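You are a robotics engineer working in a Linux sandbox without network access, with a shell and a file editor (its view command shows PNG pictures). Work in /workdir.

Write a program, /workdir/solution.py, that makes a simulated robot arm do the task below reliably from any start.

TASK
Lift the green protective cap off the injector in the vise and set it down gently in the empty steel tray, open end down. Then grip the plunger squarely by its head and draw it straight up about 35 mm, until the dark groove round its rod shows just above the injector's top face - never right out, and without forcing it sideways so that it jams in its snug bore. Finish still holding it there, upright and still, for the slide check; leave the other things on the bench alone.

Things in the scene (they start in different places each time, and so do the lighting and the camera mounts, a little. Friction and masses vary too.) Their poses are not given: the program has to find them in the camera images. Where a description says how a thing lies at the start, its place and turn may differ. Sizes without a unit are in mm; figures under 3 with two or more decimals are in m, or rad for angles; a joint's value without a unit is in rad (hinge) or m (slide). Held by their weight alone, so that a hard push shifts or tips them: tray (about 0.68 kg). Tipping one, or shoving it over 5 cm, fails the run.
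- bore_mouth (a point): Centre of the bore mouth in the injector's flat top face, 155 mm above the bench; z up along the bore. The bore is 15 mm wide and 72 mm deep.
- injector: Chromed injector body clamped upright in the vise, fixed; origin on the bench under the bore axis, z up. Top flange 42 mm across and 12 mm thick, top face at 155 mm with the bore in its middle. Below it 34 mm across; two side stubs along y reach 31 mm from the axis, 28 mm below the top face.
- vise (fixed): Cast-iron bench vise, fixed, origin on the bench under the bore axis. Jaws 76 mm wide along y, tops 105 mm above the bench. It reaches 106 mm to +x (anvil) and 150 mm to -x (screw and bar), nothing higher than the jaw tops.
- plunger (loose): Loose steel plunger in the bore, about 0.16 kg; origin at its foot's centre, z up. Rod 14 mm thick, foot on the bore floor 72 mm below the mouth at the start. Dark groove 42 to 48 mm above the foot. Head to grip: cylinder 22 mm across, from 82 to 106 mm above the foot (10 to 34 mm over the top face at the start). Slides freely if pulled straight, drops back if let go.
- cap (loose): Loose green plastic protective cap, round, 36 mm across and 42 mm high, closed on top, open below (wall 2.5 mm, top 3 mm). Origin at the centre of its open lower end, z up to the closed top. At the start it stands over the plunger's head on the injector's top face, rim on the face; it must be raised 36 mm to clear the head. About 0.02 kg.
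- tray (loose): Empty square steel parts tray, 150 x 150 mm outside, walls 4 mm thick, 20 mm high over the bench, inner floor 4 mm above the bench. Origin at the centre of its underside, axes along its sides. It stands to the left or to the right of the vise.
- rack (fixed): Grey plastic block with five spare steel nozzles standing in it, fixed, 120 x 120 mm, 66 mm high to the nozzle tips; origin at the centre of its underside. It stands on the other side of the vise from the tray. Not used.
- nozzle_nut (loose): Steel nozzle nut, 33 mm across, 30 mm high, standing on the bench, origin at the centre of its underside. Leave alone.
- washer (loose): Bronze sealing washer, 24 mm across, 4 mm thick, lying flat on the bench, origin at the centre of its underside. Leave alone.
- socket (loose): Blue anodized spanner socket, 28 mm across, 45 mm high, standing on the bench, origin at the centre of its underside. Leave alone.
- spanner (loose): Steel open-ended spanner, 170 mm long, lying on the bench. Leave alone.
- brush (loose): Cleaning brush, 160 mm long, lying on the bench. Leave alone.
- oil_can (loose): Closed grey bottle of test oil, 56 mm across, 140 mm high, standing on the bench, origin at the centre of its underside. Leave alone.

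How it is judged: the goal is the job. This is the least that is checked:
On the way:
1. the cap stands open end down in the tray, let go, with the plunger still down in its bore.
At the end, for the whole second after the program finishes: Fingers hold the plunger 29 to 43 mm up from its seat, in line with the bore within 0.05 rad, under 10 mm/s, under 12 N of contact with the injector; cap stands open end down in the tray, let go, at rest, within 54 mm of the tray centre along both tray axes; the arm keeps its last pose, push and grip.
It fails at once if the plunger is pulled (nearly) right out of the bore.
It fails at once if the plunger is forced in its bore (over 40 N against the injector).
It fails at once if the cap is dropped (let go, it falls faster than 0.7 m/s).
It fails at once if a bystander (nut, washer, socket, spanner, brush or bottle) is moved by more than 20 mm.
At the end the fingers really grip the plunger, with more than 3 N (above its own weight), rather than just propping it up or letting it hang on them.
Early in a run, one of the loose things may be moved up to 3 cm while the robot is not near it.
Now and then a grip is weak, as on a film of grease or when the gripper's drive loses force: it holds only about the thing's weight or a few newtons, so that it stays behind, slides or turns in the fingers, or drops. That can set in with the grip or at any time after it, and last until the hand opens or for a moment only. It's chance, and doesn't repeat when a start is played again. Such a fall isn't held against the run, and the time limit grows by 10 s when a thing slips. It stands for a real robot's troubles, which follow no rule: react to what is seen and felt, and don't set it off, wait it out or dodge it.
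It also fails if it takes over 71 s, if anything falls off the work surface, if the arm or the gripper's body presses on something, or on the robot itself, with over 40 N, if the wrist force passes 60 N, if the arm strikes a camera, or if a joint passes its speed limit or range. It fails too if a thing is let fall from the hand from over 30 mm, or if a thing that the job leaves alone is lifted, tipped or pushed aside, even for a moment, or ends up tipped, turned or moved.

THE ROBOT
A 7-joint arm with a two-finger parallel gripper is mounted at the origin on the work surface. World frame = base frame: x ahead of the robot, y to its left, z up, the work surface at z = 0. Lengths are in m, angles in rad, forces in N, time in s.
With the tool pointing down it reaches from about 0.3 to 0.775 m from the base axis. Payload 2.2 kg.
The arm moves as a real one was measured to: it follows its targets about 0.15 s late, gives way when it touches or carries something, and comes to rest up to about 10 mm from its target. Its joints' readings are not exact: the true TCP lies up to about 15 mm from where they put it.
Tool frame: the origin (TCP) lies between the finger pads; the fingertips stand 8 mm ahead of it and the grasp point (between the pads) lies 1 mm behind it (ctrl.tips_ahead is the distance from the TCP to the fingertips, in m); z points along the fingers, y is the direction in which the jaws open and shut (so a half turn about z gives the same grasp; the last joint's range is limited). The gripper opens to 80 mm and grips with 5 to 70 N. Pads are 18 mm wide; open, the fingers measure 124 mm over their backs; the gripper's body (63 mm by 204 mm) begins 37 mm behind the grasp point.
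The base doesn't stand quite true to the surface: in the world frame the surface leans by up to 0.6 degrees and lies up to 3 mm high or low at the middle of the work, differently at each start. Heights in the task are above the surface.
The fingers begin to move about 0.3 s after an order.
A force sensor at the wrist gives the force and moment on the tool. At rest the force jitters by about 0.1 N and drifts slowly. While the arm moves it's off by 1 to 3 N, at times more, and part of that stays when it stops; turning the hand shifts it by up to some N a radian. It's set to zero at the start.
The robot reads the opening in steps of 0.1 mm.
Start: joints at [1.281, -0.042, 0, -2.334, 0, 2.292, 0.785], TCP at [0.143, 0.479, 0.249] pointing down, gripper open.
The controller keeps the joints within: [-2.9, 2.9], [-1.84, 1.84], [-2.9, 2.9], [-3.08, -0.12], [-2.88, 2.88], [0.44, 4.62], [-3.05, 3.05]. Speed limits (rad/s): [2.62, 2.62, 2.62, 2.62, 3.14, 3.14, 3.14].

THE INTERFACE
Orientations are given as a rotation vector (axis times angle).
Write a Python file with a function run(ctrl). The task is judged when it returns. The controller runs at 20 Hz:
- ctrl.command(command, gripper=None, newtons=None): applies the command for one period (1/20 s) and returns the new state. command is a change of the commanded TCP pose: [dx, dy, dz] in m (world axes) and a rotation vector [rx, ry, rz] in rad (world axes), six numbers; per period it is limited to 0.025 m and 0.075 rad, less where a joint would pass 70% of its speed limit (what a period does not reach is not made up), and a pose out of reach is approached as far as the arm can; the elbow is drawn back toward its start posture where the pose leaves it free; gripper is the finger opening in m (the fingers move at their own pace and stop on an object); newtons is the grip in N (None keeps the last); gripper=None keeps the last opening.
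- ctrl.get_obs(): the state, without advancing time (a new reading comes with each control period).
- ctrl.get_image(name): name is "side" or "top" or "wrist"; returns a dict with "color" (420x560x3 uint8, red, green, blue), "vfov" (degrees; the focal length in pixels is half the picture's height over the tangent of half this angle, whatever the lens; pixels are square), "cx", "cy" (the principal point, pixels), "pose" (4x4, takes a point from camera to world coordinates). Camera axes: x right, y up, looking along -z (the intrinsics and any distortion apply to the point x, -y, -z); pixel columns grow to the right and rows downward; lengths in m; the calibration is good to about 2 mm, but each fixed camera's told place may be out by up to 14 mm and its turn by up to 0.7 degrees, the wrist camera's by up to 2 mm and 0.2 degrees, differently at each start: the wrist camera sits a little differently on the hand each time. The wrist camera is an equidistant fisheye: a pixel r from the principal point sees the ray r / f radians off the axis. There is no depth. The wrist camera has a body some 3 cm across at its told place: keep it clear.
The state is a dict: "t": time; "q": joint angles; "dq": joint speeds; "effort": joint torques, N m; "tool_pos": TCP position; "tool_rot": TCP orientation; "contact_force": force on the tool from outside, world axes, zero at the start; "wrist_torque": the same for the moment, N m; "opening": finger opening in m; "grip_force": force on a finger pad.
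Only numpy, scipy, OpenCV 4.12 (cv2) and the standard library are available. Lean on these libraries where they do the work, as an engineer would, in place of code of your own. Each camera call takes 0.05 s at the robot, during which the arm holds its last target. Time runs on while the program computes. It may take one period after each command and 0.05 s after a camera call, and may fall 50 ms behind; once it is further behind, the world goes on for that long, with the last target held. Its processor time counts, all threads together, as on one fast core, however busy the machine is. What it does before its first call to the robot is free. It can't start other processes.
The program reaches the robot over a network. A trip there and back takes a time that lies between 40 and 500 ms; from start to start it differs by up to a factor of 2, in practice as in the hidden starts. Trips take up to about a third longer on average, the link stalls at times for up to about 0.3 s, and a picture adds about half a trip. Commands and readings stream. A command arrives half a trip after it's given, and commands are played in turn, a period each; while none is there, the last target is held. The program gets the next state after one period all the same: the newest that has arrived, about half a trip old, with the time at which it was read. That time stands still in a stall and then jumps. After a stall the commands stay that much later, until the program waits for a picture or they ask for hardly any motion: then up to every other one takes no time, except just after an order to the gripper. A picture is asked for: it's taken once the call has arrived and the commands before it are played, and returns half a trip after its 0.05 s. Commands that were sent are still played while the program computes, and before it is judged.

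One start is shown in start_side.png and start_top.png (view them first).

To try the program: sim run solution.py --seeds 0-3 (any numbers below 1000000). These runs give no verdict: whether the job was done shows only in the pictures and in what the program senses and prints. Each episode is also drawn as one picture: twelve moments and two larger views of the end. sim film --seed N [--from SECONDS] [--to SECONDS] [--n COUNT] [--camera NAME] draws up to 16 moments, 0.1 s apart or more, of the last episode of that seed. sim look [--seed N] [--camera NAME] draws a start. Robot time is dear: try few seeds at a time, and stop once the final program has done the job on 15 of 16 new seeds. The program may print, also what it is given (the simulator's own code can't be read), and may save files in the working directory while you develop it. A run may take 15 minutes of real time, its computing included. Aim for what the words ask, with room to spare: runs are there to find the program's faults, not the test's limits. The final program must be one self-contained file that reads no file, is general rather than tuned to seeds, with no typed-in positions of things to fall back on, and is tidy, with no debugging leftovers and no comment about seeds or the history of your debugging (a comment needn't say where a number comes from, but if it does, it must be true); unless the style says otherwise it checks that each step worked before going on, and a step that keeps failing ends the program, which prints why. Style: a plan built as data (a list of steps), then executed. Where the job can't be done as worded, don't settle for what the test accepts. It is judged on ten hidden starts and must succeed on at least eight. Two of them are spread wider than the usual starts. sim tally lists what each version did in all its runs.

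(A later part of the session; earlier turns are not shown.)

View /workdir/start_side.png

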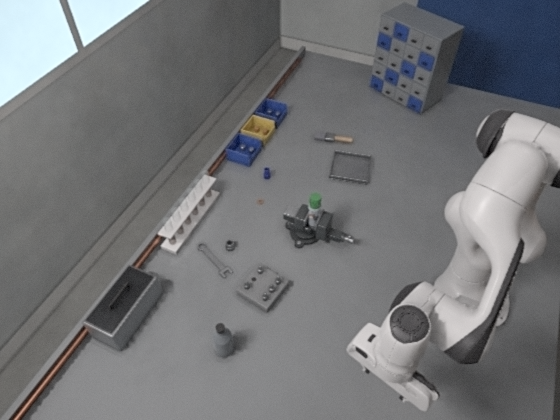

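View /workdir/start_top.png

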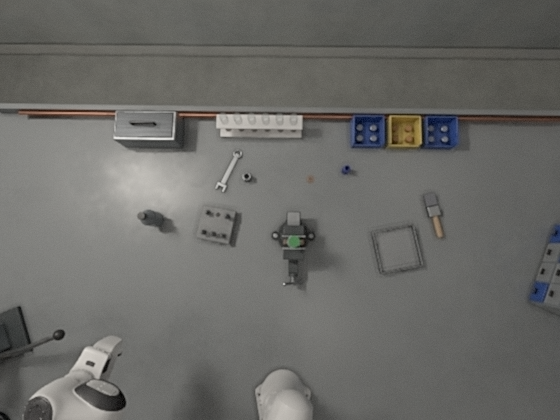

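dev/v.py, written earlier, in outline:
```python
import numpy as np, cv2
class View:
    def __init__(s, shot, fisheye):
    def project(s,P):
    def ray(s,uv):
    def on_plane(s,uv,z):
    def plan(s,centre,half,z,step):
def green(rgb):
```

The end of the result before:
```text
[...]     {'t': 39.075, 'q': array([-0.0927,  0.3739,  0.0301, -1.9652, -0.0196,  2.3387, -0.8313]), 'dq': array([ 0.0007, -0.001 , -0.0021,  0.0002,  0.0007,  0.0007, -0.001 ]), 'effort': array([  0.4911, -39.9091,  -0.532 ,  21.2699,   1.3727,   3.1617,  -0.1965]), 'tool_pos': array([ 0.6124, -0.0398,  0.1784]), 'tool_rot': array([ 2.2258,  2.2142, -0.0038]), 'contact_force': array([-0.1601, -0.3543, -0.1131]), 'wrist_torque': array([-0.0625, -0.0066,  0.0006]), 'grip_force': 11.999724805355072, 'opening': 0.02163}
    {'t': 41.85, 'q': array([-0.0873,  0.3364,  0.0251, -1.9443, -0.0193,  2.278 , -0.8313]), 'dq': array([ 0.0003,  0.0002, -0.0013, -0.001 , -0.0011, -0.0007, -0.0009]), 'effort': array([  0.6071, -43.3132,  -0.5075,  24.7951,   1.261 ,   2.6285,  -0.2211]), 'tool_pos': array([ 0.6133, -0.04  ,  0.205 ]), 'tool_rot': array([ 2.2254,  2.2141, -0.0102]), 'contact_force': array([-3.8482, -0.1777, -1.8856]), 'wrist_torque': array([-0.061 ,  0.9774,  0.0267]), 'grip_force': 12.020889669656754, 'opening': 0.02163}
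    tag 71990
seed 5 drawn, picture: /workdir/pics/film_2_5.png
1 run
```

```bash
cd /workdir && cat > dev/show.py <<'E'
import sys,pickle,cv2,numpy as np
log,ims=pickle.load(open(f'dev/rec_{sys.argv[1]}.pkl','rb'))
idx=[int(a) for a in sys.argv[2:]] or range(len(ims))
L=[]
for i in idx:
    im=ims[i][1]['color'][...,::-1].copy(); cv2.putText(im,'%d t=%.1f'%(i,ims[i][2]['t']),(5,20),0,.6,(0,255,255),1); L.append(im)
while len(L)%3: L.append(L[0]*0)
cv2.imwrite('dev/m.png',np.vstack([np.hstack(L[i:i+3]) for i in range(0,len(L),3)]))
E
python3 dev/show.py 71990 2 3 4 5 6 7 8 9 10 11 12 13 14 15 16
```

View /workdir/dev/m.png

View /workdir/pics/film_2_5.png

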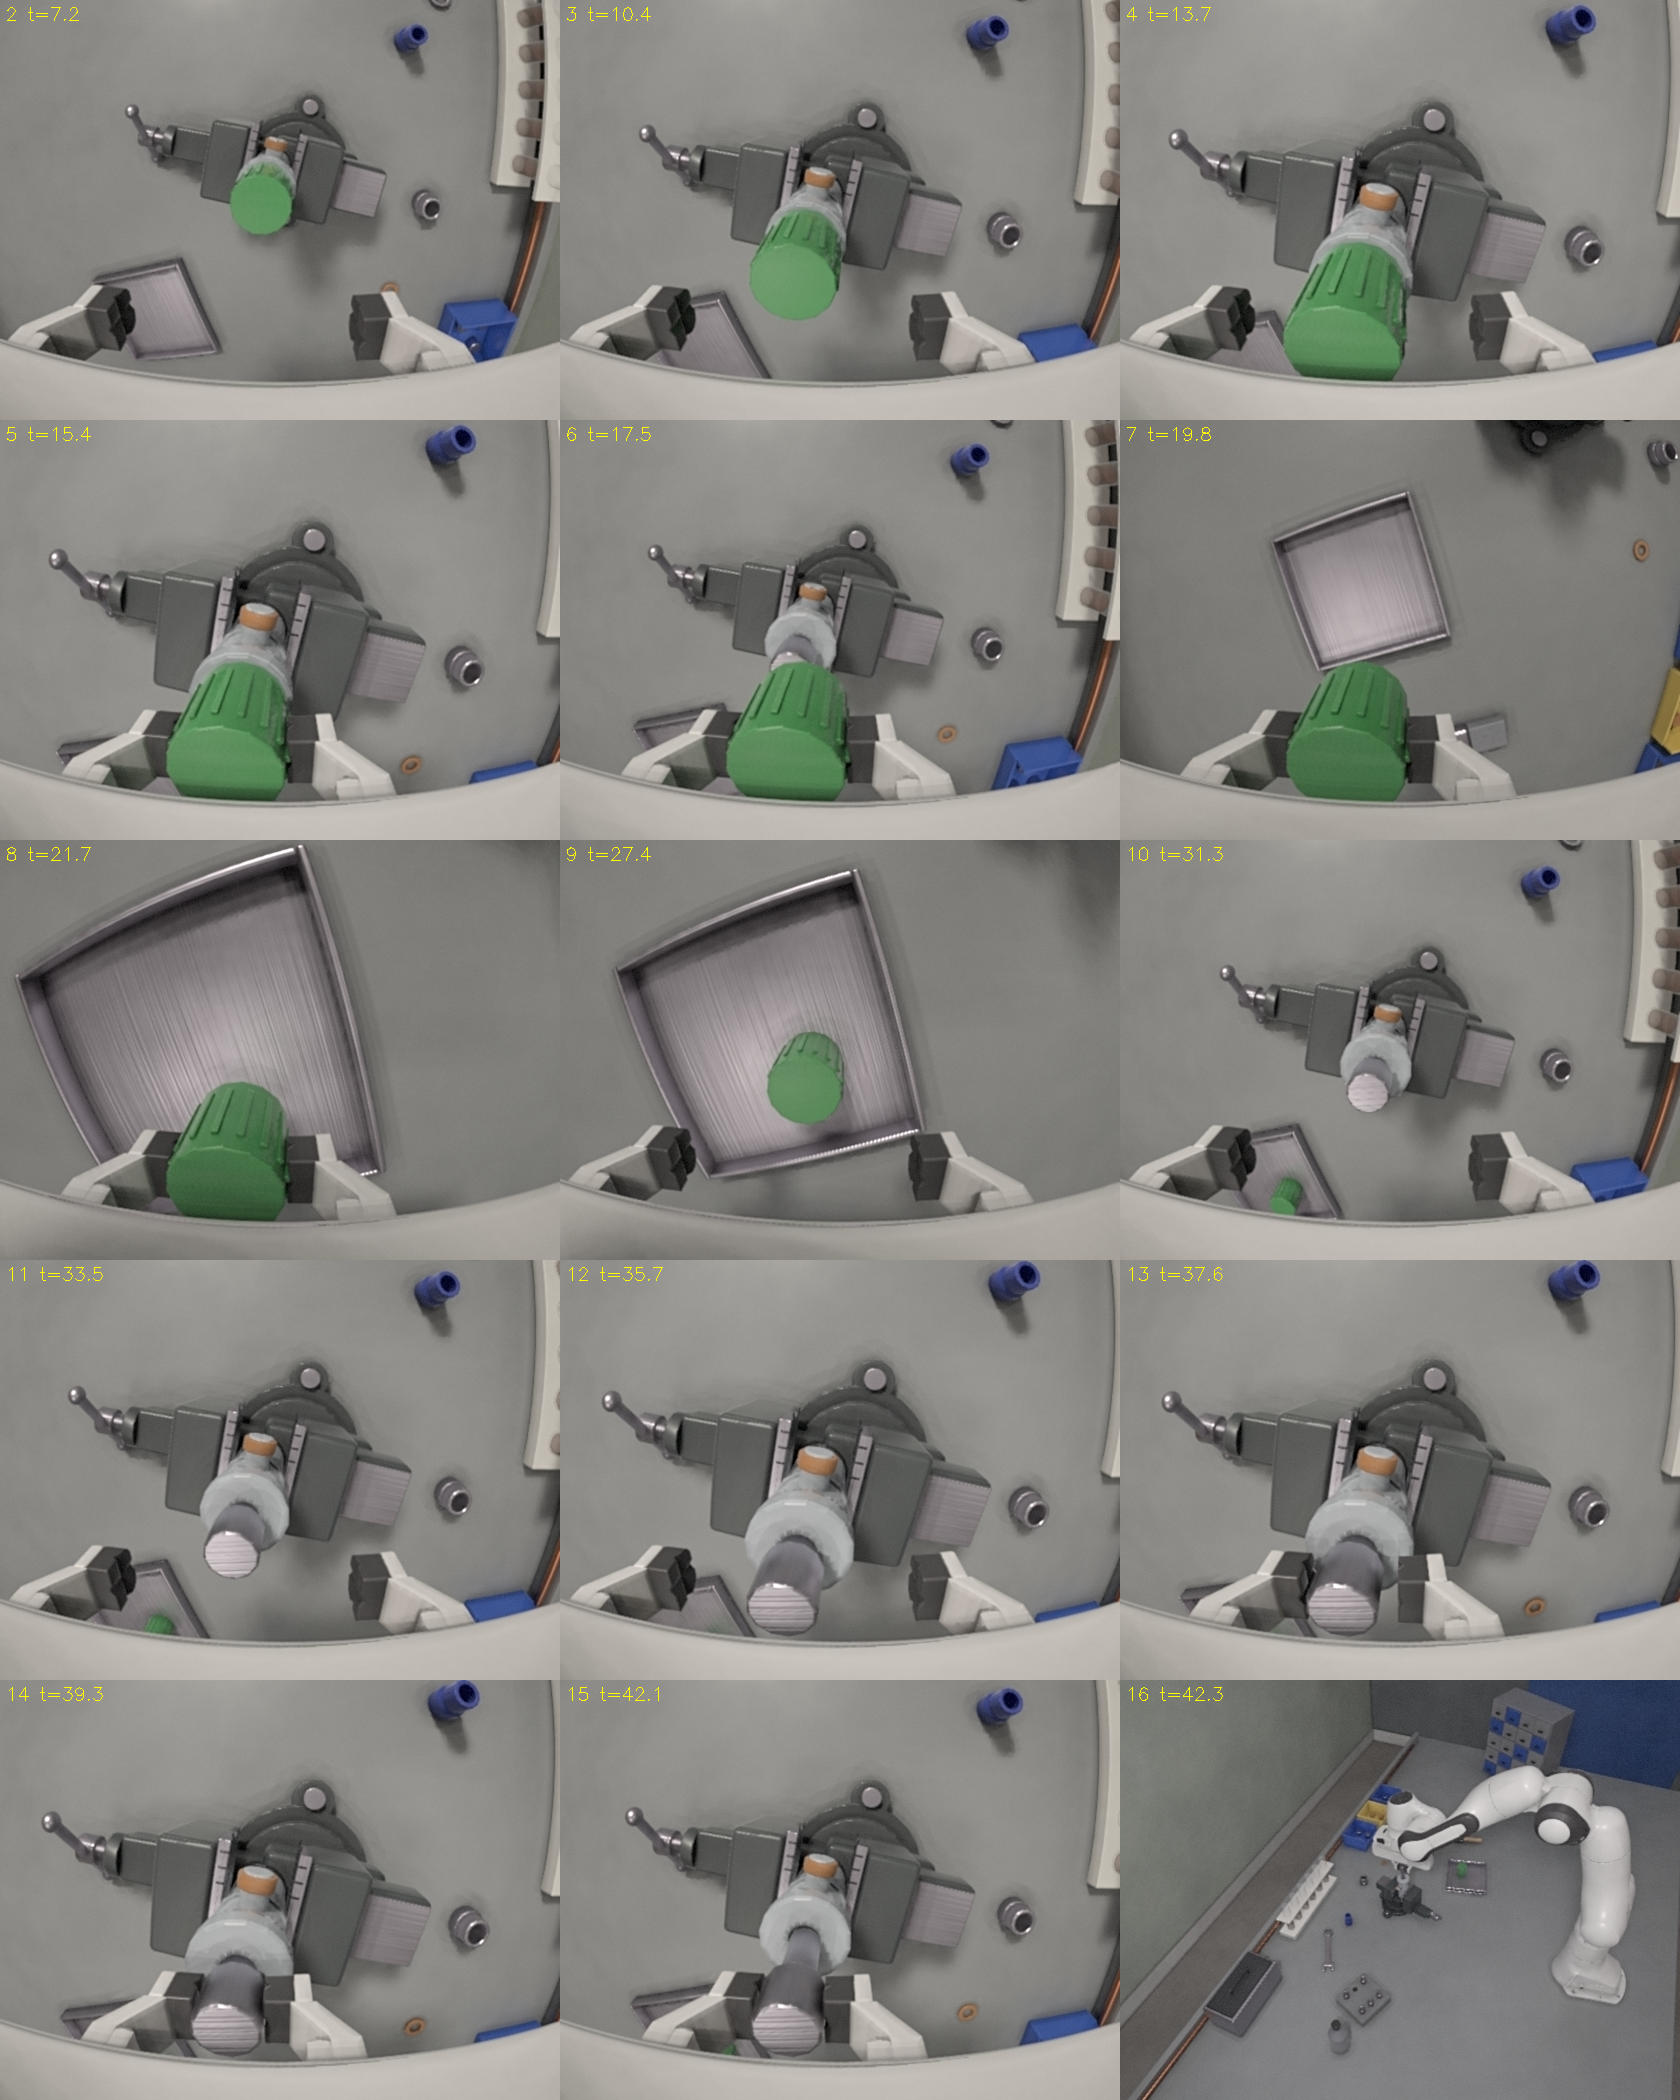

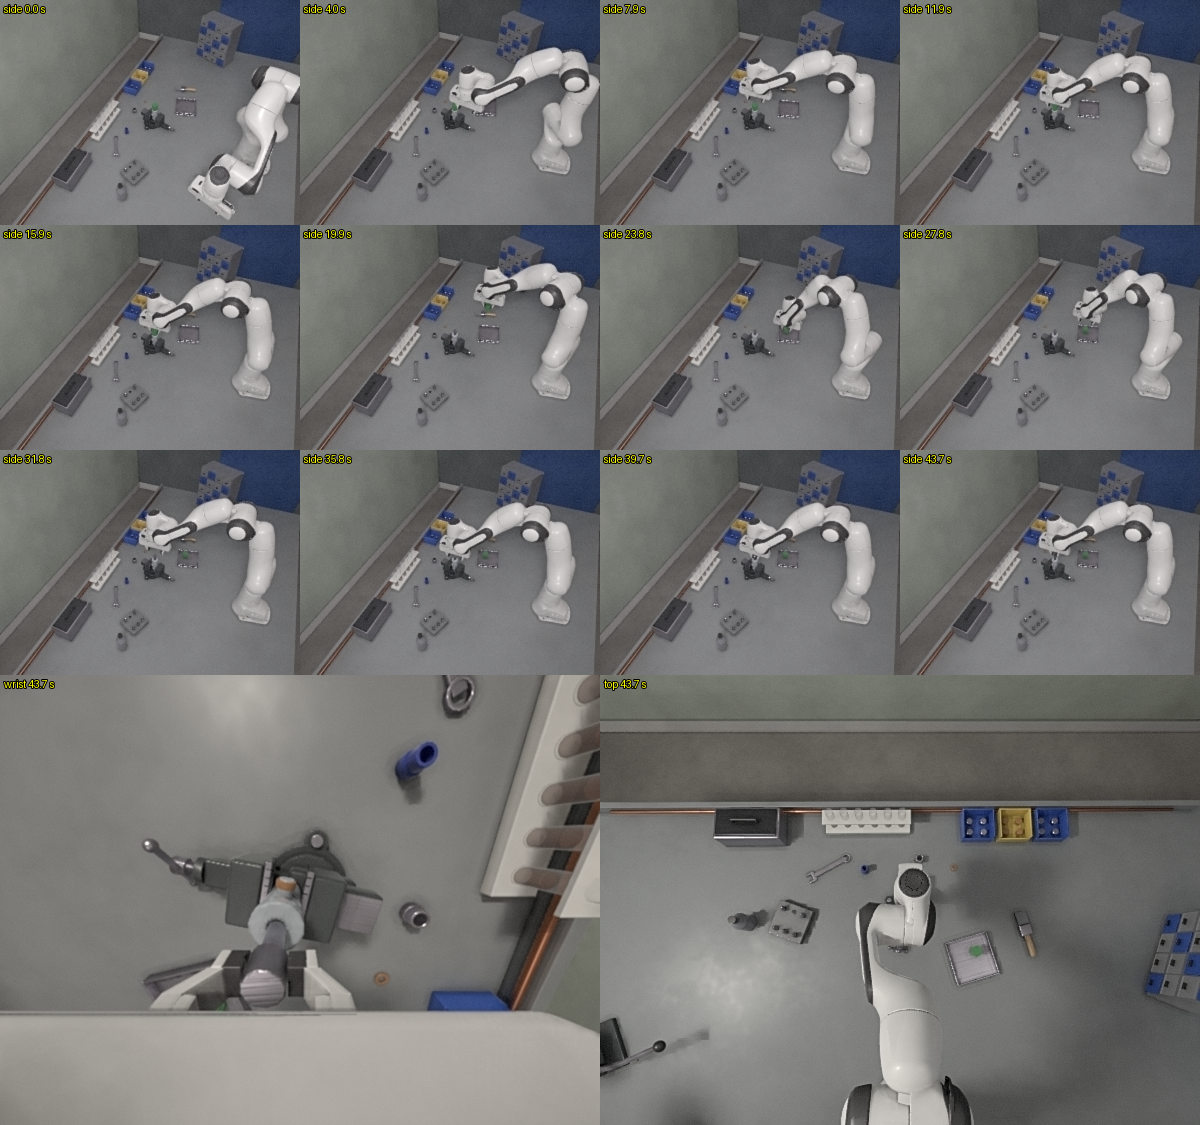

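```bash
cd /workdir && python3 -c "import matplotlib; print(matplotlib.__version__)"; cat > dev/plot.py <<'E'
import sys,pickle,cv2,numpy as np
from scipy.spatial.transform import Rotation as Rot
log,ims=pickle.load(open(f'dev/rec_{sys.argv[1]}.pkl','rb'))
t0,t1=(float(sys.argv[2]),float(sys.argv[3])) if len(sys.argv)>3 else (0,99)
o=ims[0][2]; p=o['tool_pos'].copy(); R=Rot.from_rotvec(o['tool_rot']); rows=[]
for c,g,n,o in log:
    p=p+c[:3]; R=Rot.from_rotvec(c[3:])*R; Rm=Rot.from_rotvec(o['tool_rot'])
    tl=lambda R:np.cross([0,0,-1],R.apply([0,0,1]))[:2]*1e3
    rows.append(np.r_[o['t'],p*1e3,o['tool_pos']*1e3,tl(R),tl(Rm),o['contact_force'],o['wrist_torque'],o['opening']*1e3,o['grip_force']])
A=np.array(rows); A=A[(A[:,0]>=t0)&(A[:,0]<=t1)]
P=[('x',[1,4]),('y',[2,5]),('z',[3,6]),('rx',[7,9]),('ry',[8,10]),('F',[11,12,13]),('M',[14,15,16]),('open,grip',[17,18])]
W,H=1500,170; out=[]
for nm,cs in P:
    im=np.full((H,W,3),255,np.uint8); lo,hi=A[:,cs].min(),A[:,cs].max()+1e-6
    X=lambda t:(t-A[0,0])/(A[-1,0]-A[0,0])*(W-80)+70
    for t in range(int(A[0,0])+1,int(A[-1,0])+1): cv2.line(im,(int(X(t)),0),(int(X(t)),H),(225,)*3); cv2.putText(im,str(t),(int(X(t)),H-3),0,.35,(0,0,0))
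    for v in np.linspace(lo,hi,5): y=int(H-12-(v-lo)/(hi-lo)*(H-24)); cv2.line(im,(70,y),(W,y),(225,)*3); cv2.putText(im,'%.2f'%v,(2,y+4),0,.4,(0,0,0))
    for c,col in zip(cs,[(0,0,255),(0,150,0),(255,0,0)]): cv2.polylines(im,[np.c_[X(A[:,0]),H-12-(A[:,c]-lo)/(hi-lo)*(H-24)].astype(np.int32)],False,col,1,cv2.LINE_AA)
    cv2.putText(im,nm,(80,15),0,.5,(0,0,0)); im[-1]=0; out.append(im)
cv2.imwrite('dev/p.png',np.vstack(out))
E
python3 dev/plot.py 71990 29.5 43
python3 - <<'E'
import sys,pickle; sys.path.insert(0,'dev')
from v import *
from scipy.spatial.transform import Rotation as Rot
np.set_printoptions(precision=4,suppress=True)
log,ims=pickle.load(open('dev/rec_71990.pkl','rb'))
for n,im,o,k in ims[2:-1]:
    R=Rot.from_rotvec(o['tool_rot']).as_matrix(); P=im['pose']
    print(R.T@(P[:3,3]-o['tool_pos'])*1e3, Rot.from_matrix(R.T@P[:3,:3]).as_rotvec(), o['t']-log[k-1][3]['t'])
L=[cv2.resize(ims[i][1]['color'][160:400,140:340,::-1],None,fx=2.6,fy=2.6,interpolation=cv2.INTER_CUBIC) for i in (3,10,11,12,14,15)]
cv2.imwrite('dev/m.png',np.vstack([np.hstack(L[:3]),np.hstack(L[3:])]))
E
```

View /workdir/dev/p.png

View /workdir/dev/m.png

```text
[ 68.9809  17.9882 -84.5846] [2.0442 2.0451 0.337 ] 0.2582999999999993
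[ 68.9911  17.9828 -84.5431] [2.0454 2.0439 0.3368] 0.3083000000000009
[ 68.9889  17.9813 -84.5281] [2.0454 2.044  0.3368] 0.21659999999999968
[ 68.9704  17.9763 -84.514 ] [2.0454 2.044  0.3368] 0.29159999999999897
[ 68.9575  17.979  -84.5228] [2.0453 2.044  0.3369] 0.24170000000000158
[ 69.1241  18.0333 -84.5179] [2.0456 2.0435 0.3374] 0.23329999999999984
[ 68.9605  17.9632 -84.4867] [2.0454 2.0434 0.3379] 0.22500000000000142
[ 68.9478  17.9751 -84.5186] [2.0453 2.0441 0.3368] 0.22500000000000142
[ 68.9562  17.9337 -84.5336] [2.0458 2.0445 0.336 ] 0.21659999999999968
[ 68.9916  17.9764 -84.5683] [2.0457 2.0444 0.3363] 0.23329999999999984
[ 68.968   17.9674 -84.5398] [2.0456 2.0438 0.3367] 0.3416999999999959
[ 68.9625  17.9756 -84.523 ] [2.0454 2.044  0.3368] 0.4083000000000041
[ 68.9704  17.9702 -84.5073] [2.0455 2.044  0.3368] 0.20829999999999416
[ 68.9681  17.9783 -84.5172] [2.0454 2.044  0.3368] 0.24170000000000158
Traceback (most recent call last):
  File "<string>", line 1, in <module>
    import matplotlib; print(matplotlib.__version__)
    ^^^^^^^^^^^^^^^^^
ModuleNotFoundError: No module named 'matplotlib'
```

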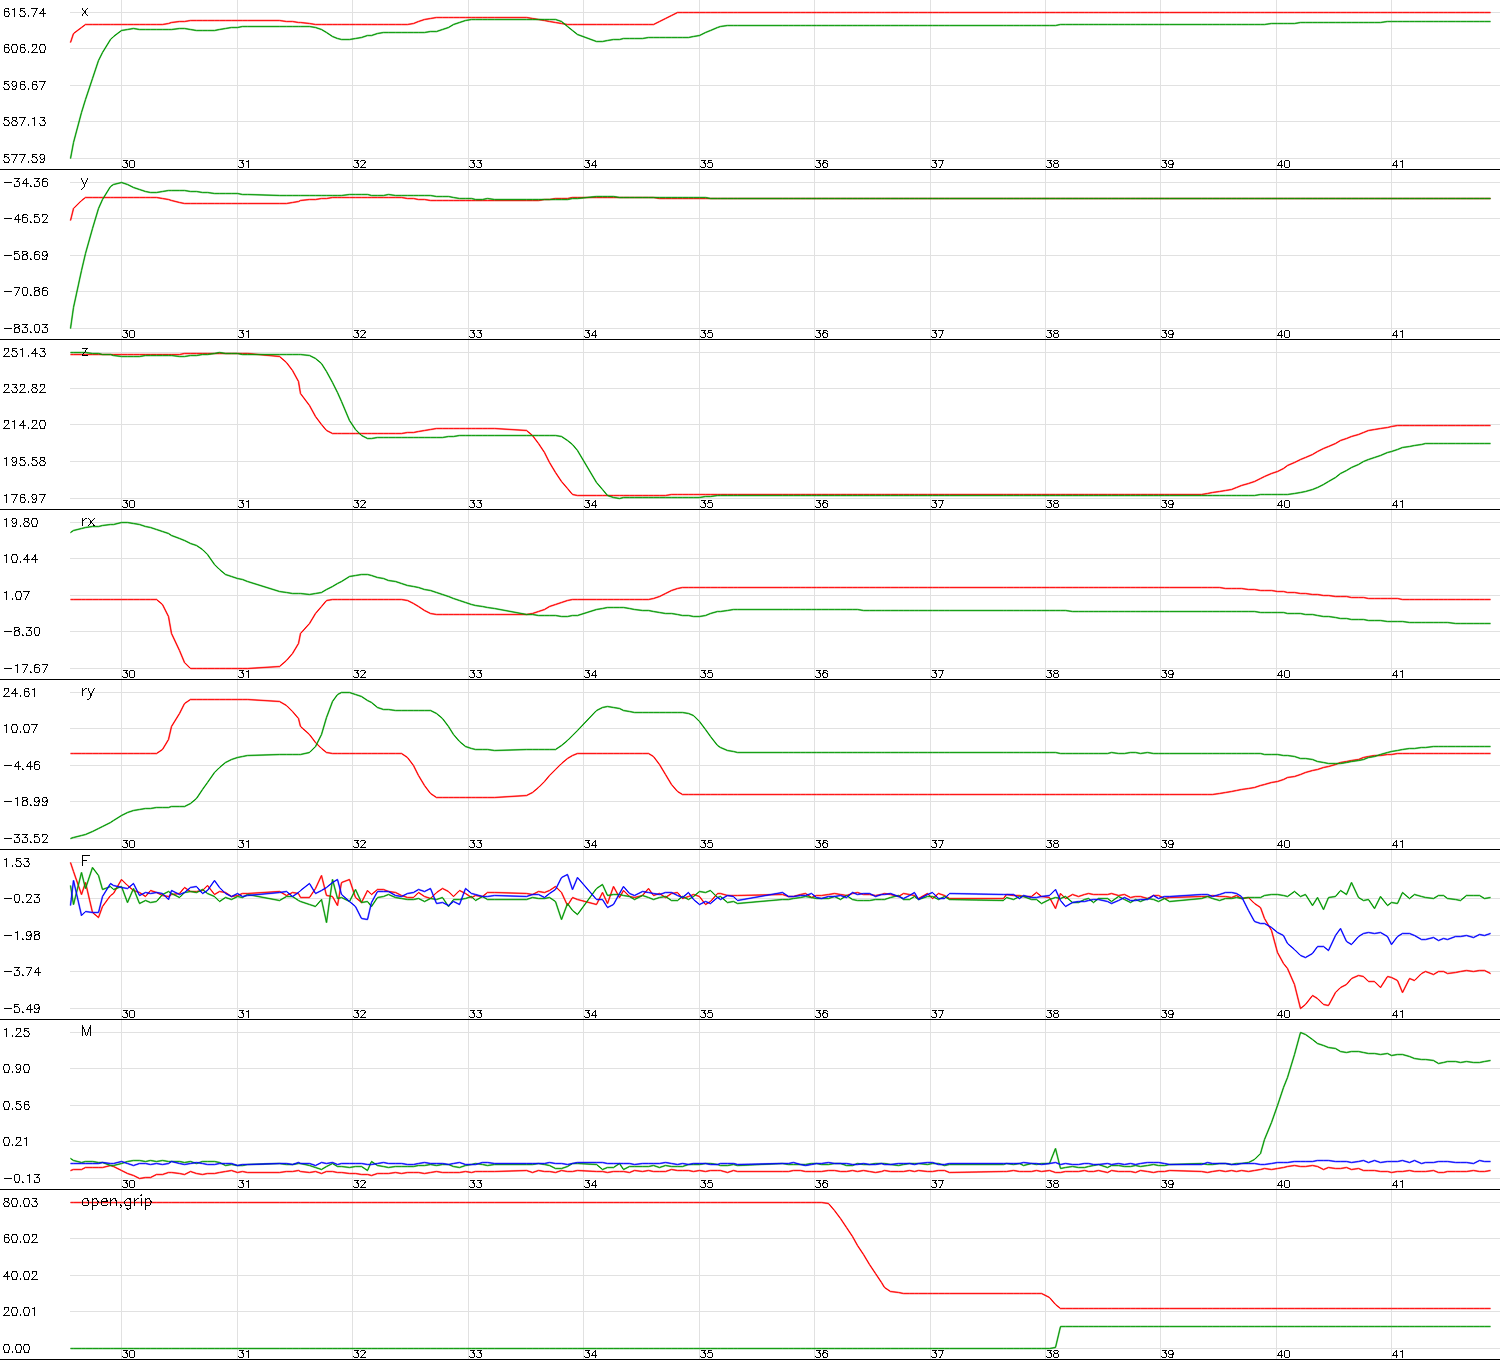

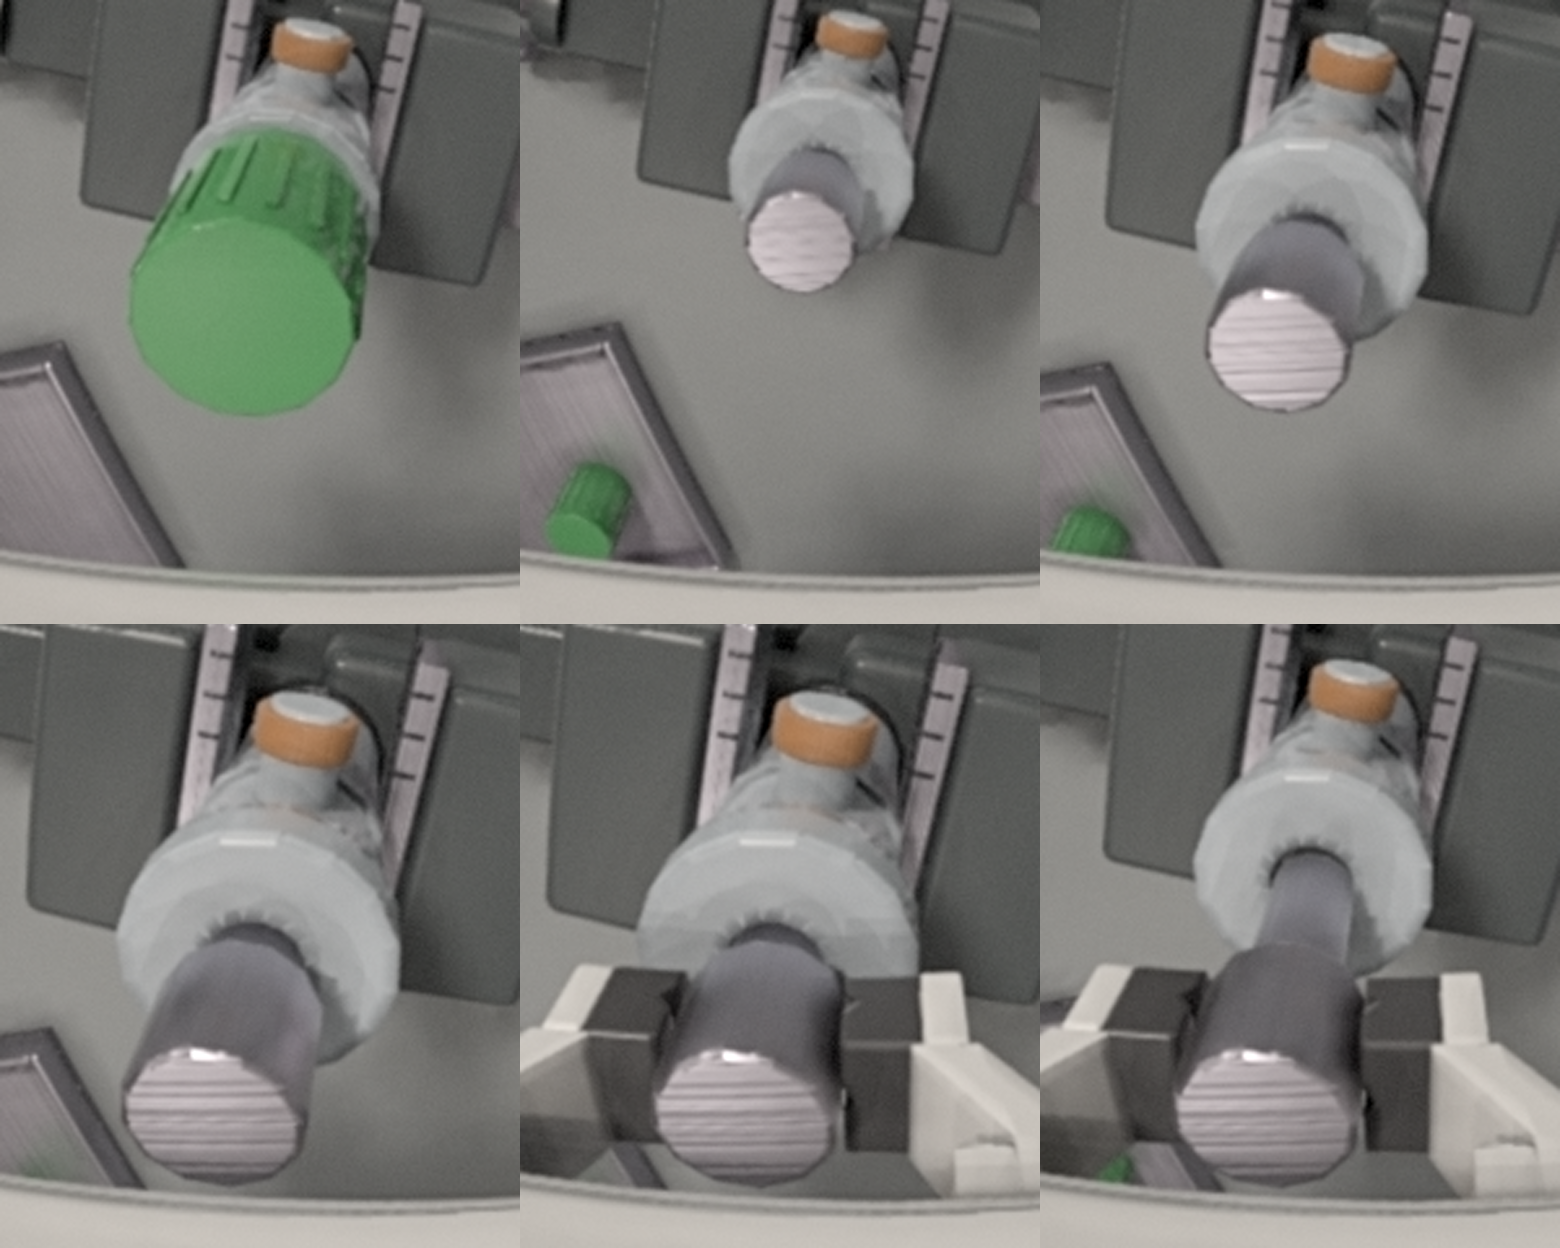

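```bash
cd /workdir && cat > dev/kin.py <<'E'
import numpy as np
from scipy.spatial.transform import Rotation as Rot
DH=[(0,.333,0),(0,0,-1),(0,.316,1),(.0825,0,1),(-.0825,.384,-1),(0,0,1),(.088,0,1)]
def fk(q):
    R=np.eye(3);p=np.zeros(3);Z=[];O=[]
    for (a,d,al),t in zip(DH,q):
        p=p+R[:,0]*a; R=R@Rot.from_euler('XZ',[al*np.pi/2,t]).as_matrix(); p=p+R[:,2]*d; Z.append(R[:,2]);O.append(p)
    p=p+R[:,2]*.2104; R=R@Rot.from_euler('z',-np.pi/4).as_matrix()
    return p,R,np.vstack([np.cross(Z,p-np.array(O)).T,np.array(Z).T])
E
cat > dev/fr.py <<'E'
import sys,pickle; sys.path.insert(0,'dev')
from kin import *
np.set_printoptions(precision=1,suppress=True,linewidth=200)
log,ims=pickle.load(open(f'dev/rec_{sys.argv[1]}.pkl','rb'))
o=ims[0][2]; p=o['tool_pos'].copy(); R=Rot.from_rotvec(o['tool_rot'])
print((fk(o['q'])[0]-p)*1e3)
C=[]
for c,g,n,o in log:
    p=p+c[:3]; R=Rot.from_rotvec(c[3:])*R; C.append((p,R))
for i in range(10,len(log),6):
    o=log[i][3]; p,R=C[i-6]
    e=np.r_[p-o['tool_pos'],(R*Rot.from_rotvec(o['tool_rot']).inv()).as_rotvec()]
    J=fk(o['q'])[2]; dq=np.linalg.pinv(J)@e
    print('%.1f'%o['t'],dq*1e3,o['dq']*1e2,o['contact_force'])
E
python3 dev/fr.py 71990
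```

```text
[0.  0.  0.8]
1.2 [  0.  -13.6   0.   -4.5   0.  -24.3  -0. ] [ -0.2 -19.2   0.   18.6   0.1 -33.6  -0. ] [-0.8  1.2  0.4]
1.5 [  0.   -0.6   0.    5.2   0.  -24.1  -0. ] [ 0.1 -1.2 -0.2 -0.  -0.1 -4.9 -0. ] [-0.1 -0.5  0.7]
1.8 [  1.7 -19.6   0.9  -7.7  -2.5 -17.5 -10.8] [ -9.3  -5.8 -10.8  -9.9  -0.   -0.2 -19.8] [-0.3 -0.1 -0.1]
2.1 [  5.8 -26.7   7.4 -15.7  -9.3  -9.9  -4.3] [-16.3 -23.7 -17.6 -24.3  -4.7  -0.  -36.1] [0.3 0.1 0.2]
2.4 [  3.1 -30.7   4.2 -20.9 -11.2  -6.1 -13.7] [-23.5 -22.8 -23.8 -23.3 -10.9  -0.1 -47.4] [-1.9 -1.8 -0.3]
2.7 [  6.9 -29.9  10.5 -19.3 -10.3  -6.8  -7.4] [-32.1 -17.9 -29.1 -15.7 -14.4   0.1 -60.7] [0.4 1.  0.5]
3.0 [  6.9 -25.8  11.9 -16.2 -10.9  -8.5  -7.4] [-36.9  -3.4 -31.3  -0.3 -12.9   0.1 -70.5] [ 1.2 -0.6  0.6]
3.3 [  8.5   0.4  10.6   3.8 -10.6  -6.2  -9.1] [-35.4   1.6 -30.8  10.7  -4.6   0.  -75.6] [-1.3 -1.3  3. ]
3.6 [ 11.5  31.8   1.2  21.5   1.1  -0.8 -21.1] [-31.3  33.3 -24.9  32.5   0.    0.2 -74.1] [-1.2  0.9  0.4]
3.9 [ 10.9  31.3  -2.   23.4  26.   -2.2 -30.5] [-28.6  43.1 -11.   39.5  22.9   0.1 -65.3] [ 0.7 -1.3 -1.3]
4.2 [ -3.6  50.2  -8.2  48.   41.  -19.6 -59.1] [-37.1  45.4  -1.2  44.6  28.3   0.1 -63.5] [-0.3 -0.3  0.8]
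4.5 [ -8.1  37.9   4.3  48.2  35.2 -48.3 -42. ] [-32.4  37.4   9.   40.4  19.4  -6.9 -39.8] [-0.7  0.1  0.3]
4.8 [-12.8  28.2   6.   42.6  30.9 -46.7 -36.6] [-28.3  20.2  17.   26.1   6.3  -8.9 -17. ] [-0.3  0.1 -1.4]
5.1 [-10.4  15.2   4.3  28.5  21.8 -36.7 -28. ] [-15.5   1.1  17.2   3.6  -0.1  -2.7   0. ] [ 0.3  0.3 -0.1]
5.4 [ -7.2  11.1   1.2  23.6   9.2 -33.6 -19.5] [-14.   -0.1  14.2   1.   -0.1  -0.    0. ] [ 0.3  0.  -0.1]
5.7 [ -4.2   8.6  -0.6  21.5  -1.7 -32.6 -13.1] [-13.1   0.1  13.2   3.2   0.   -6.3  -0.1] [ 0.   0.  -0.1]
6.0 [ -4.9  17.1  -0.1  28.8  -3.5 -36.2 -19.3] [-12.2  -0.   12.3   2.2  -0.   -3.   -0.3] [ 0.1 -0.2 -0.1]
6.3 [ -3.   14.9  -2.   27.3 -11.9 -34.2 -13.1] [-9.8 -0.  10.2  0.6 -1.4 -0.1  0.1] [-0.3 -0.  -0.3]
6.6 [ -1.1  15.2  -2.7  27.4 -16.1 -34.1  -6.2] [-7.8  0.1  8.5  0.3 -8.8 -0.  -0.1] [ 0.1 -0.1 -0.4]
6.9 [ -0.5  15.4  -3.3  27.8 -15.5 -34.1   0. ] [-7.5  0.1  7.9  0.4 -2.5 -0.1 -0. ] [ 0.2 -0.2 -0.2]
7.5 [  0.8  13.7  -3.6  26.3 -16.7 -33.6   5.8] [-2.2  0.7  2.9  0.  -0.   0.1 -0.1] [ 0.2 -0.4  0.1]
7.8 [  0.9   2.5  -5.    7.7 -12.    7.8  11.5] [ -2.6  20.3  10.1 -13.3  -0.1  29.    7.5] [ 0.2 -0.6  1.2]
8.1 [-0.4 -8.  -3.8 -5.1 -0.7 19.9 10. ] [-3.4  8.5  6.2 -3.7  0.1 15.9  4. ] [ 0.5 -0.3 -1.1]
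8.4 [ 2.3 -6.6 -3.1 -8.  -3.9 19.2 12.1] [-4.8 -0.   4.6 -0.2 -0.1  0.7  0.3] [ 0.1 -0.4 -0.3]
8.7 [ 3.1 -7.1 -4.4 -8.  -8.6 18.6 13.2] [-3.8 -0.   4.1 -0.  -0.   0.3  0.5] [ 0.3 -0.1 -0.2]
9.0 [  5.6 -12.3  -6.  -14.  -15.1  20.9  17.2] [-2.6  0.   2.4  0.1 -2.2  5.6  4.3] [-0.  -0.1  0.2]
9.3 [  5.3 -14.3  -6.1 -16.  -15.6  21.2  15.9] [-3.   0.   3.2 -0.1 -1.3  0.2  1. ] [-0.  -0.1  0. ]
9.6 [  5.4 -14.6  -6.1 -16.  -15.7  20.9  15.9] [-1.7  0.   1.7 -0.  -0.8  0.2  0.4] [-0.2 -0.1  0.1]
9.9 [  6.  -20.2  -6.5 -24.2 -18.   23.1  16.5] [-1.8 -1.2  1.9  0.1 -3.4  0.   1.7] [-0.2  0.1  0.2]
10.5 [  5.4 -19.5  -6.  -24.2 -16.1  23.1  15.9] [-0.8 -0.   0.6 -0.1 -0.2  0.   0.1] [ 0.  -0.  -0.1]
10.8 [  5.2 -17.   -6.1 -21.4 -16.1  25.1  15.8] [-2.  -0.1  2.4 -5.8 -0.2  2.5 -0.1] [ 0.7 -0.1 -0. ]
11.1 [  2.8   2.9  -4.5  -1.5 -10.3  24.8  10.1] [-2.5 10.4  3.5 -5.9 -0.  13.3 -0. ] [0.5 0.3 0.6]
11.4 [ 0.4  1.6 -2.5 -0.9 -3.6 21.5  3.5] [-2.2  8.2  2.5 -0.2 -0.1  7.   0. ] [ 0.2  0.4 -0.7]
11.7 [ 0.6  2.1 -2.5 -1.3 -3.9 20.   3.2] [-1.3  0.   1.5 -0.  -0.   0.3 -0.1] [0.2 0.  0. ]
12.0 [ 1.2  2.  -3.1 -1.3 -5.6 19.7  4.3] [-1.2  0.   1.1  0.1  0.  -0.  -0.1] [-0.1 -0.1  0. ]
12.3 [ 2.6  3.1 -4.2 -2.  -9.  20.7  6.9] [-1.  -0.   0.   0.  -0.   6.5 -0. ] [ 0.3 -0.  -0.3]
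12.6 [  3.9   4.2  -5.4  -2.7 -12.3  24.1   9.3] [-0.6 -0.1  0.9 -0.   0.   0.1 -0.1] [-0.1 -0.2 -0. ]
12.9 [  4.1   4.2  -5.8  -2.7 -13.   24.   10. ] [-0.9  0.1  0.7  0.1 -0.5 -0.  -0. ] [ 0.  -0.1  0. ]
13.2 [  5.5   4.9  -6.7  -3.9 -14.4  26.5  14.8] [-0.   0.9  0.1 -0.  -1.8  0.8  0.7] [-0.2 -0.1 -0.3]
13.7 [  5.2   4.2  -6.6  -4.  -13.6  25.8  14.7] [-0.4 -0.   0.4 -0.1 -0.1 -0.   0.1] [-0.  -0.3 -0.2]
14.0 [  5.2   4.2  -6.6  -4.  -13.7  25.8  14.7] [-0.3 -0.1  0.3 -0.1 -0.2  0.1  0.2] [ 0.1 -0.4  0.1]
14.3 [  5.2   4.2  -6.6  -4.  -13.6  25.8  14.7] [-0.5  0.   0.4  0.  -0.2  0.1 -0. ] [-0.  -0.5 -0. ]
14.6 [  5.1   4.2  -6.6  -4.  -13.6  25.7  14.7] [-0.3  0.2  0.4  0.1 -0.2  0.3  0.1] [-0.1 -0.3 -0.1]
14.9 [  5.1   4.2  -6.6  -4.  -13.7  25.6  14.7] [-0.4  0.1  0.4 -0.1 -0.2  0.   0.1] [-0.  -0.2  0.2]
15.5 [  5.2   4.2  -6.6  -4.  -13.7  25.6  14.7] [-0.1 -0.   0.1  0.   0.  -0.1  0.1] [-0.  -0.1  0.2]
15.8 [  5.2   3.7  -6.6  -3.8 -13.7  24.9  14.8] [-0.3 -0.   0.3 -0.  -0.1 -0.   0. ] [-0.1 -0.4  0.2]
16.1 [  4.4  -9.8  -6.5  -4.5 -13.1  -2.1  13.5] [-0.7 -6.4  1.2 -0.1 -0.1 -5.7 -0.1] [-3.7  0.1 -1.1]
16.4 [  2.9  -5.1  -5.1   6.3 -11.5 -18.3  10.7] [ -1.  -13.5   0.6   6.3   0.1 -19.4  -0. ] [-2.5  0.2 -0.4]
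16.7 [  1.6  -5.   -3.9   4.7  -9.5 -29.7   7.8] [ -0.8  -6.3   0.8   8.2  -0.  -15.7   0. ] [-0.  -0.3  0.2]
17.0 [  1.   -7.4  -3.2   4.8  -8.1 -30.2   6.1] [-0.5 -1.8  0.3  2.4  0.  -5.4  0.1] [ 0.4 -0.3  0.6]
17.3 [  1.   -7.8  -3.2   4.9  -8.2 -28.8   6.1] [-0.3 -0.1  0.3 -0.1  0.  -0.2 -0. ] [ 0.  -0.2 -0.1]
17.8 [  2.   -7.8  -2.6   4.9  -8.7 -28.1   6.4] [-3.9 -0.   0.   0.   0.1 -1.6 -0.1] [-0.2  0.6 -0.6]
18.1 [  4.5 -28.2   2.7 -23.3  -9.1  -7.2  -7.3] [-26.  -19.9 -10.7 -27.5   0.1  -0.1 -32.1] [1.7 1.6 0.3]
18.4 [ 10.8 -29.6   9.6 -33.9  -4.1  23.7  -4.3] [-31.4 -27.7 -18.6 -34.2   0.1   0.1 -49.2] [0.1 0.1 1.3]
18.7 [ 10.7 -25.2  10.2 -32.   -2.4  36.6  -5.5] [-30.7 -14.1 -16.9 -18.8   0.    4.9 -48.1] [ 1.2  0.3 -0.8]
19.0 [  6.1 -21.5   6.2 -25.6  -2.1  31.   -9.9] [-17.2  -2.8  -3.2  -3.8  -0.    1.8 -22.5] [-0.7  0.1 -0.4]
19.3 [ -1.2 -20.7  -0.4 -24.   -2.1  28.9 -17. ] [ 0.   0.1  2.2 -0.   0.   0.3 -0.2] [ 0.3 -0.2 -0.2]
19.9 [ -1.9 -20.9  -1.3 -23.9  -3.6  28.5 -15.9] [-1.9  0.   2.  -0.  -0.1  0.  -0.1] [ 0.3 -0.3 -0.1]
20.1 [ -2.3 -14.6  -1.4 -14.8  -2.9  24.4 -16.4] [ -3.9   0.8   4.3 -18.6   0.   20.6  -0. ] [-0.1 -0.7  0.6]
20.4 [ -5.8   6.1   1.2   8.3  12.4  22.3 -24.8] [ -5.4  46.6   6.4 -17.5  -0.1  61.8  -1.4] [-0.4 -0.3 -0. ]
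20.8 [-15.   -5.7  10.1   8.1  22.7  13.5 -30.9] [-7.1 53.4  8.1 -0.   6.8 53.7 -4.7] [ 0.2 -1.3 -2.2]
21.0 [-21.6   5.8  17.4  14.7  21.8  13.7 -30.5] [-5.  20.3  4.9  6.6  0.  16.4  0. ] [-0.5 -0.6 -0.1]
21.4 [-19.    4.3  15.3   4.1  17.5  14.4 -27.5] [-2.3  0.1  2.1  0.4  0.1  0.   0. ] [0.4 0.2 0.2]
21.9 [-15.5   4.2  11.7   4.   12.6  14.5 -24. ] [-0.3  0.1  0.2  0.   0.1  0.1 -0. ] [ 0.2 -0.2  0. ]
22.2 [-14.5  10.6  10.5   5.3  10.9  20.  -22.8] [-2.   1.   1.9 -0.   0.  -0.1  0.1] [ 0.3 -0.1 -0. ]
22.5 [-13.   13.3   9.2   7.5   8.6  24.4 -21.2] [-1.7  3.2  1.8 -0.1  0.   3.3  0.1] [ 0.2 -0.2  0.1]
22.8 [-11.9  14.2   7.9   9.9   6.3  22.5 -19.7] [-1.6  2.9  1.5  0.   0.1  3.1  0. ] [ 0.3 -0.1  0.1]
23.0 [-11.1  17.3   7.1  12.3   4.9  22.8 -18.7] [-1.4  3.   1.4  0.  -0.   3.2 -0. ] [ 0.3 -0.1 -0.4]
23.4 [-10.1  17.9   6.1  13.2   3.1  22.2 -17.5] [-1.   2.5  1.1  0.8 -0.1  1.8  0. ] [ 0.1 -0.4  0.1]
23.7 [ -9.3  18.7   5.2  13.8   1.8  22.6 -16.6] [-1.1  3.5  1.1  1.   0.   2.8 -0. ] [-0.4 -0.1 -0.7]
24.0 [ -8.4  18.    4.3  13.5   0.4  22.1 -15.7] [-0.9  3.4  1.   0.9  0.   2.6  0.1] [-0.2 -0.4 -0.1]
24.3 [ -7.8  18.7   3.7  13.8  -0.5  22.6 -15.1] [-0.8  3.6  0.9  0.8 -0.   2.3  0.1] [-0.1 -0.1 -0.2]
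24.6 [ -7.1  27.1   3.2  15.7  -1.3  26.9 -14.5] [-0.8  0.2  0.8 -0.1 -0.1  1.   0.1] [-1.1  0.2  4.9]
24.9 [ -6.4  35.6   2.8  18.2  -2.   31.5 -14.1] [-0.7  0.1  0.6 -0.2  0.   0.6 -0. ] [-1.4  0.6  7.9]
25.2 [ -5.6  35.6   2.   18.2  -3.   31.3 -13.4] [-0.5  0.   0.5 -0.  -0.  -0.1  0.1] [-1.6  0.5  7.7]
25.5 [ -5.   35.5   1.5  18.2  -3.2  31.2 -12.6] [-0.5 -0.1  0.4 -0.1 -0.4  0.   0. ] [-1.6  0.6  7.8]
25.8 [ -4.9  16.2   0.7  14.6  -3.5  19.6 -11.6] [-0.2  5.3  0.3  3.4 -0.5  2.6 -0. ] [ 0.  -0.1 -0.1]
26.1 [ -4.2  13.5   1.2  11.1  -3.   18.9 -10.5] [-0.7 -0.1  0.1 -0.2 -0.8 -0.1 -0.1] [-1.6  0.1  0.9]
26.4 [-4.  10.5  1.1  9.4 -2.6 16.9 -9.7] [ 0.1  0.2  0.1  2.4 -0.5  0.2  0. ] [-1.3  0.4 -1.3]
26.7 [ -1.  -24.1  -3.6 -19.1  -6.3 -25.5  -5.8] [  0.  -43.3   0.1  -0.1  -0.3 -38.    0. ] [-0.2  0.6  0.7]
27.0 [  1.7 -10.3  -6.3 -12.9 -11.7 -15.1  -1. ] [ -0.5 -13.6  -0.   -9.1  -0.5  -7.6   0.1] [ 0.2 -0.4  1.2]
27.5 [  1.5  -7.6  -5.9  -1.5 -10.9 -15.7  -0.5] [-0.1 -0.  -0.  -0.  -0.   0.2  0. ] [ 0.  -0.2  0.1]
27.8 [  1.8 -18.3  -6.5  -4.4 -11.7 -29.5   0.8] [  0.1 -19.9   0.1   3.2  -0.8 -18.4   0. ] [-1.1 -0.3 -1.8]
28.1 [  2.  -18.6  -6.8 -13.6 -18.5 -29.2   7.1] [ -0.7 -54.2   0.    6.5  -0.8 -59.1   0. ] [-1.5 -0.2  1.4]
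28.4 [  0.4   1.9  -3.9   0.9 -22.8 -23.2  11.5] [ -0.4 -25.8  -0.1   8.5  -0.5 -35.3   0.1] [ 0.9 -0.2  0.6]
28.7 [ -0.5   1.6  -4.1   9.  -24.3 -24.2  16.6] [ 0.   0.2 14.3 -0.1 -0.1 -1.4 10.7] [-1.9 -1.3 -0.8]
29.0 [ -4.8   9.8  -9.3  18.6 -30.4 -26.4  19.8] [27.5  1.7 22.5  4.3 -1.8  0.1 48.2] [ 0.2 -0.5 -1.1]
29.3 [ -9.2  18.3 -15.   27.6 -29.8 -37.4  13.4] [33.5 20.7 18.4 26.5 -6.1 -4.2 54.8] [-0.9 -0.5  0. ]
29.6 [ -0.3  24.4 -11.9  38.5 -29.7 -44.9  23.7] [30.  26.8  7.9 36.1 -7.3 -9.9 42.2] [ 1.1 -0.5  0.6]
29.9 [  3.9  17.6 -10.1  32.9 -25.7 -41.4  21.8] [ 8.1 12.7  0.1 16.9 -2.3 -7.2 10.6] [-0.1  0.3  0.5]
30.2 [  8.1  12.3  -6.2  24.9 -24.9 -33.3  22.5] [ 1.7  0.1 -2.9  0.7 -0.1 -1.1 -0. ] [-0.1 -0.3  0.1]
30.5 [  6.3  11.8  -5.8  24.4 -20.7 -32.6  19.7] [ 4.7 -0.  -4.9  0.1  0.  -0.1  0.1] [ 0.  -0.2 -0. ]
30.8 [  9.   17.8  -7.4  30.3 -28.6 -34.8  26.5] [  6.7   3.1  -6.3   7.7  -3.5 -10.    4.1] [-0.  -0.1  0.6]
31.1 [  8.6  14.5  -7.3  27.4 -27.6 -34.   25.3] [ 3.7  0.5 -4.1  0.4 -0.1 -0.5  0. ] [ 0.  -0.  -0.1]
31.6 [  7.4  13.   -6.4  26.5 -23.5 -33.2  22.5] [ 1.3  3.  -1.7 -0.   0.   0.2 -0. ] [-0.2 -0.5  0.5]
31.9 [  3.7   5.6  -3.7  -1.1 -11.8  24.3  11.3] [  1.4  17.8  -1.6 -11.2  -0.1  26.8  -0. ] [ 0.5 -0.2 -0.1]
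32.2 [ 1.2 -5.8 -1.8 -6.8 -4.7 19.6  4.5] [ 1.9  0.1 -1.9  0.2  0.1  2.2  0.2] [ 0.2 -0.2  0.1]
32.5 [ 0.2 -6.  -1.1 -6.7 -2.1 18.2  2.8] [ 2.1 -0.1 -2.2  0.1  0.   0.2  0. ] [-0.2 -0.3  0.1]
32.8 [-0.2 -7.6 -0.6 -8.5 -0.4 16.5  2.1] [ 2.1 -0.  -2.8  0.1  0.   6.6  0. ] [ 0.1 -0.6 -0.6]
33.1 [ -0.2 -11.9  -0.7 -13.5  -0.4  20.6   3.1] [ 1.9 -0.1 -1.9 -0.1  0.   0.3  0.1] [-0.1 -0.1 -0.1]
33.7 [ -1.1 -12.   -0.1 -13.5   2.2  20.3   1.5] [ 0.2 -0.1 -0.3  0.2  0.1 -0.1 -0. ] [ 0.  -0.2 -0.2]
33.9 [-1.2  2.   0.2 -4.3  2.9 26.6  0.5] [ 1.4  8.3 -1.3 -9.4 -0.1 12.8  0. ] [-0.3 -1.   0.8]
34.3 [-1.6  1.2  0.7 -0.2  3.5 19.8 -0.9] [ 0.4  2.4 -0.5  0.1  0.   3.5 -0. ] [ 0.3 -0.  -0.5]
34.6 [-2.   0.8  1.  -0.3  4.5 17.3 -1.6] [ 1.1  0.  -1.1 -0.1 -0.1  0.  -0. ] [ 0.2 -0.2  0.1]
34.9 [-2.5  0.8  1.5 -0.3  5.8 17.2 -2.5] [ 1.   0.  -1.   0.   0.   0.1  0. ] [-0.2 -0.1 -0.2]
35.2 [-3.8  1.7  2.5 -0.6  8.5 21.8 -4.8] [ 0.1 -0.  -0.5 -0.1  1.7  4.5  0.1] [ 0.  -0.2 -0.2]
35.8 [-3.7  1.6  2.6 -0.6  7.6 18.7 -6.2] [ 0.3 -0.  -0.2 -0.   0.1 -0.  -0. ] [-0.1 -0.3 -0.1]
36.1 [-3.7  1.6  2.6 -0.6  7.6 18.7 -6.4] [ 0.5 -0.  -0.6 -0.   0.1 -0.   0.1] [-0.1 -0.2 -0.2]
36.4 [-3.8  1.6  2.7 -0.6  7.6 18.7 -7. ] [ 0.6 -0.  -0.6  0.1  0.3  0.   0.1] [ 0.1 -0.3 -0. ]
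36.7 [-3.9  1.6  2.8 -0.6  7.7 18.7 -7.4] [ 0.6 -0.1 -0.4 -0.2  0.1  0.   0. ] [-0.  -0.2 -0. ]
37.0 [-4.   1.5  2.9 -0.6  7.8 18.7 -7.9] [ 0.5 -0.  -0.4  0.1  0.3 -0.1  0. ] [-0.  -0.1 -0. ]
37.7 [-4.2  1.5  3.  -0.6  7.9 18.7 -8.6] [-0.  -0.1  0.1  0.1  0.   0.2 -0. ] [-0.  -0.2 -0.1]
38.0 [-4.2  1.5  3.  -0.6  7.8 18.7 -8.7] [ 0.2  0.1 -0.3  0.1  0.1 -0.2  0.1] [-0.1 -0.5 -0.1]
38.3 [-4.3  1.5  3.1 -0.6  7.9 18.4 -9. ] [ 0.3  0.1 -0.3  0.1  0.3  0.1 -0.1] [-0.1 -0.4 -0.4]
38.6 [-4.3  1.5  3.1 -0.6  7.9 18.4 -9.2] [ 0.3 -0.1 -0.3 -0.2  0.1  0.  -0.1] [ 0.  -0.4 -0.5]
38.9 [-4.4  1.5  3.2 -0.6  7.9 18.4 -9.5] [ 0.3 -0.1 -0.3 -0.1  0.1  0.   0.1] [-0.2 -0.2 -0.2]
39.4 [-4.4  1.5  3.2 -0.6  8.  18.4 -9.8] [ 0.  -0.  -0.1 -0.   0.  -0.1 -0. ] [-0.1 -0.1 -0.1]
39.7 [-4.5  1.   3.3 -0.4  8.  17.5 -9.9] [-0.  -0.  -0.2  0.1 -0.  -0.   0. ] [-0.2 -0.2 -0.1]
40.0 [ -4.5  -4.9   3.3   2.4   8.1   6.2 -10.1] [ 0.2  0.1 -0.1  0.3  0.  -0.3 -0. ] [-2.8 -0.1 -1.9]
40.3 [ -4.3 -11.2   3.4   8.7   8.  -11.8 -10.4] [ 0.3 -4.  -0.2  0.1  0.  -3.   0.1] [-4.9 -0.6 -2.9]
40.6 [ -4.   -6.3   3.2  13.3   7.8 -16.5 -10.7] [ 0.3 -4.7 -0.3  2.5  0.  -7.8  0.2] [-4.4 -0.  -2.3]
40.9 [ -3.8  -6.8   3.   13.7   7.6 -18.  -10.9] [ 0.3 -2.6 -0.2  2.8  0.  -6.5 -0.1] [-4.5 -0.1 -1.8]
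41.2 [ -3.7  -7.3   3.   13.4   7.5 -18.2 -11. ] [ 0.3 -1.3 -0.1  1.4 -0.  -3.   0. ] [-4.2 -0.  -2. ]
41.5 [ -3.7  -7.7   3.   13.3   7.6 -18.4 -11.2] [ 0.1  0.  -0.2 -0.   0.   0.2  0.1] [-3.8 -0.2 -2.2]
41.8 [ -3.7  -7.7   3.   13.3   7.7 -18.4 -11.3] [-0.1 -0.2 -0.1 -0.  -0.   0.1 -0. ] [-3.7 -0.2 -2. ]
```

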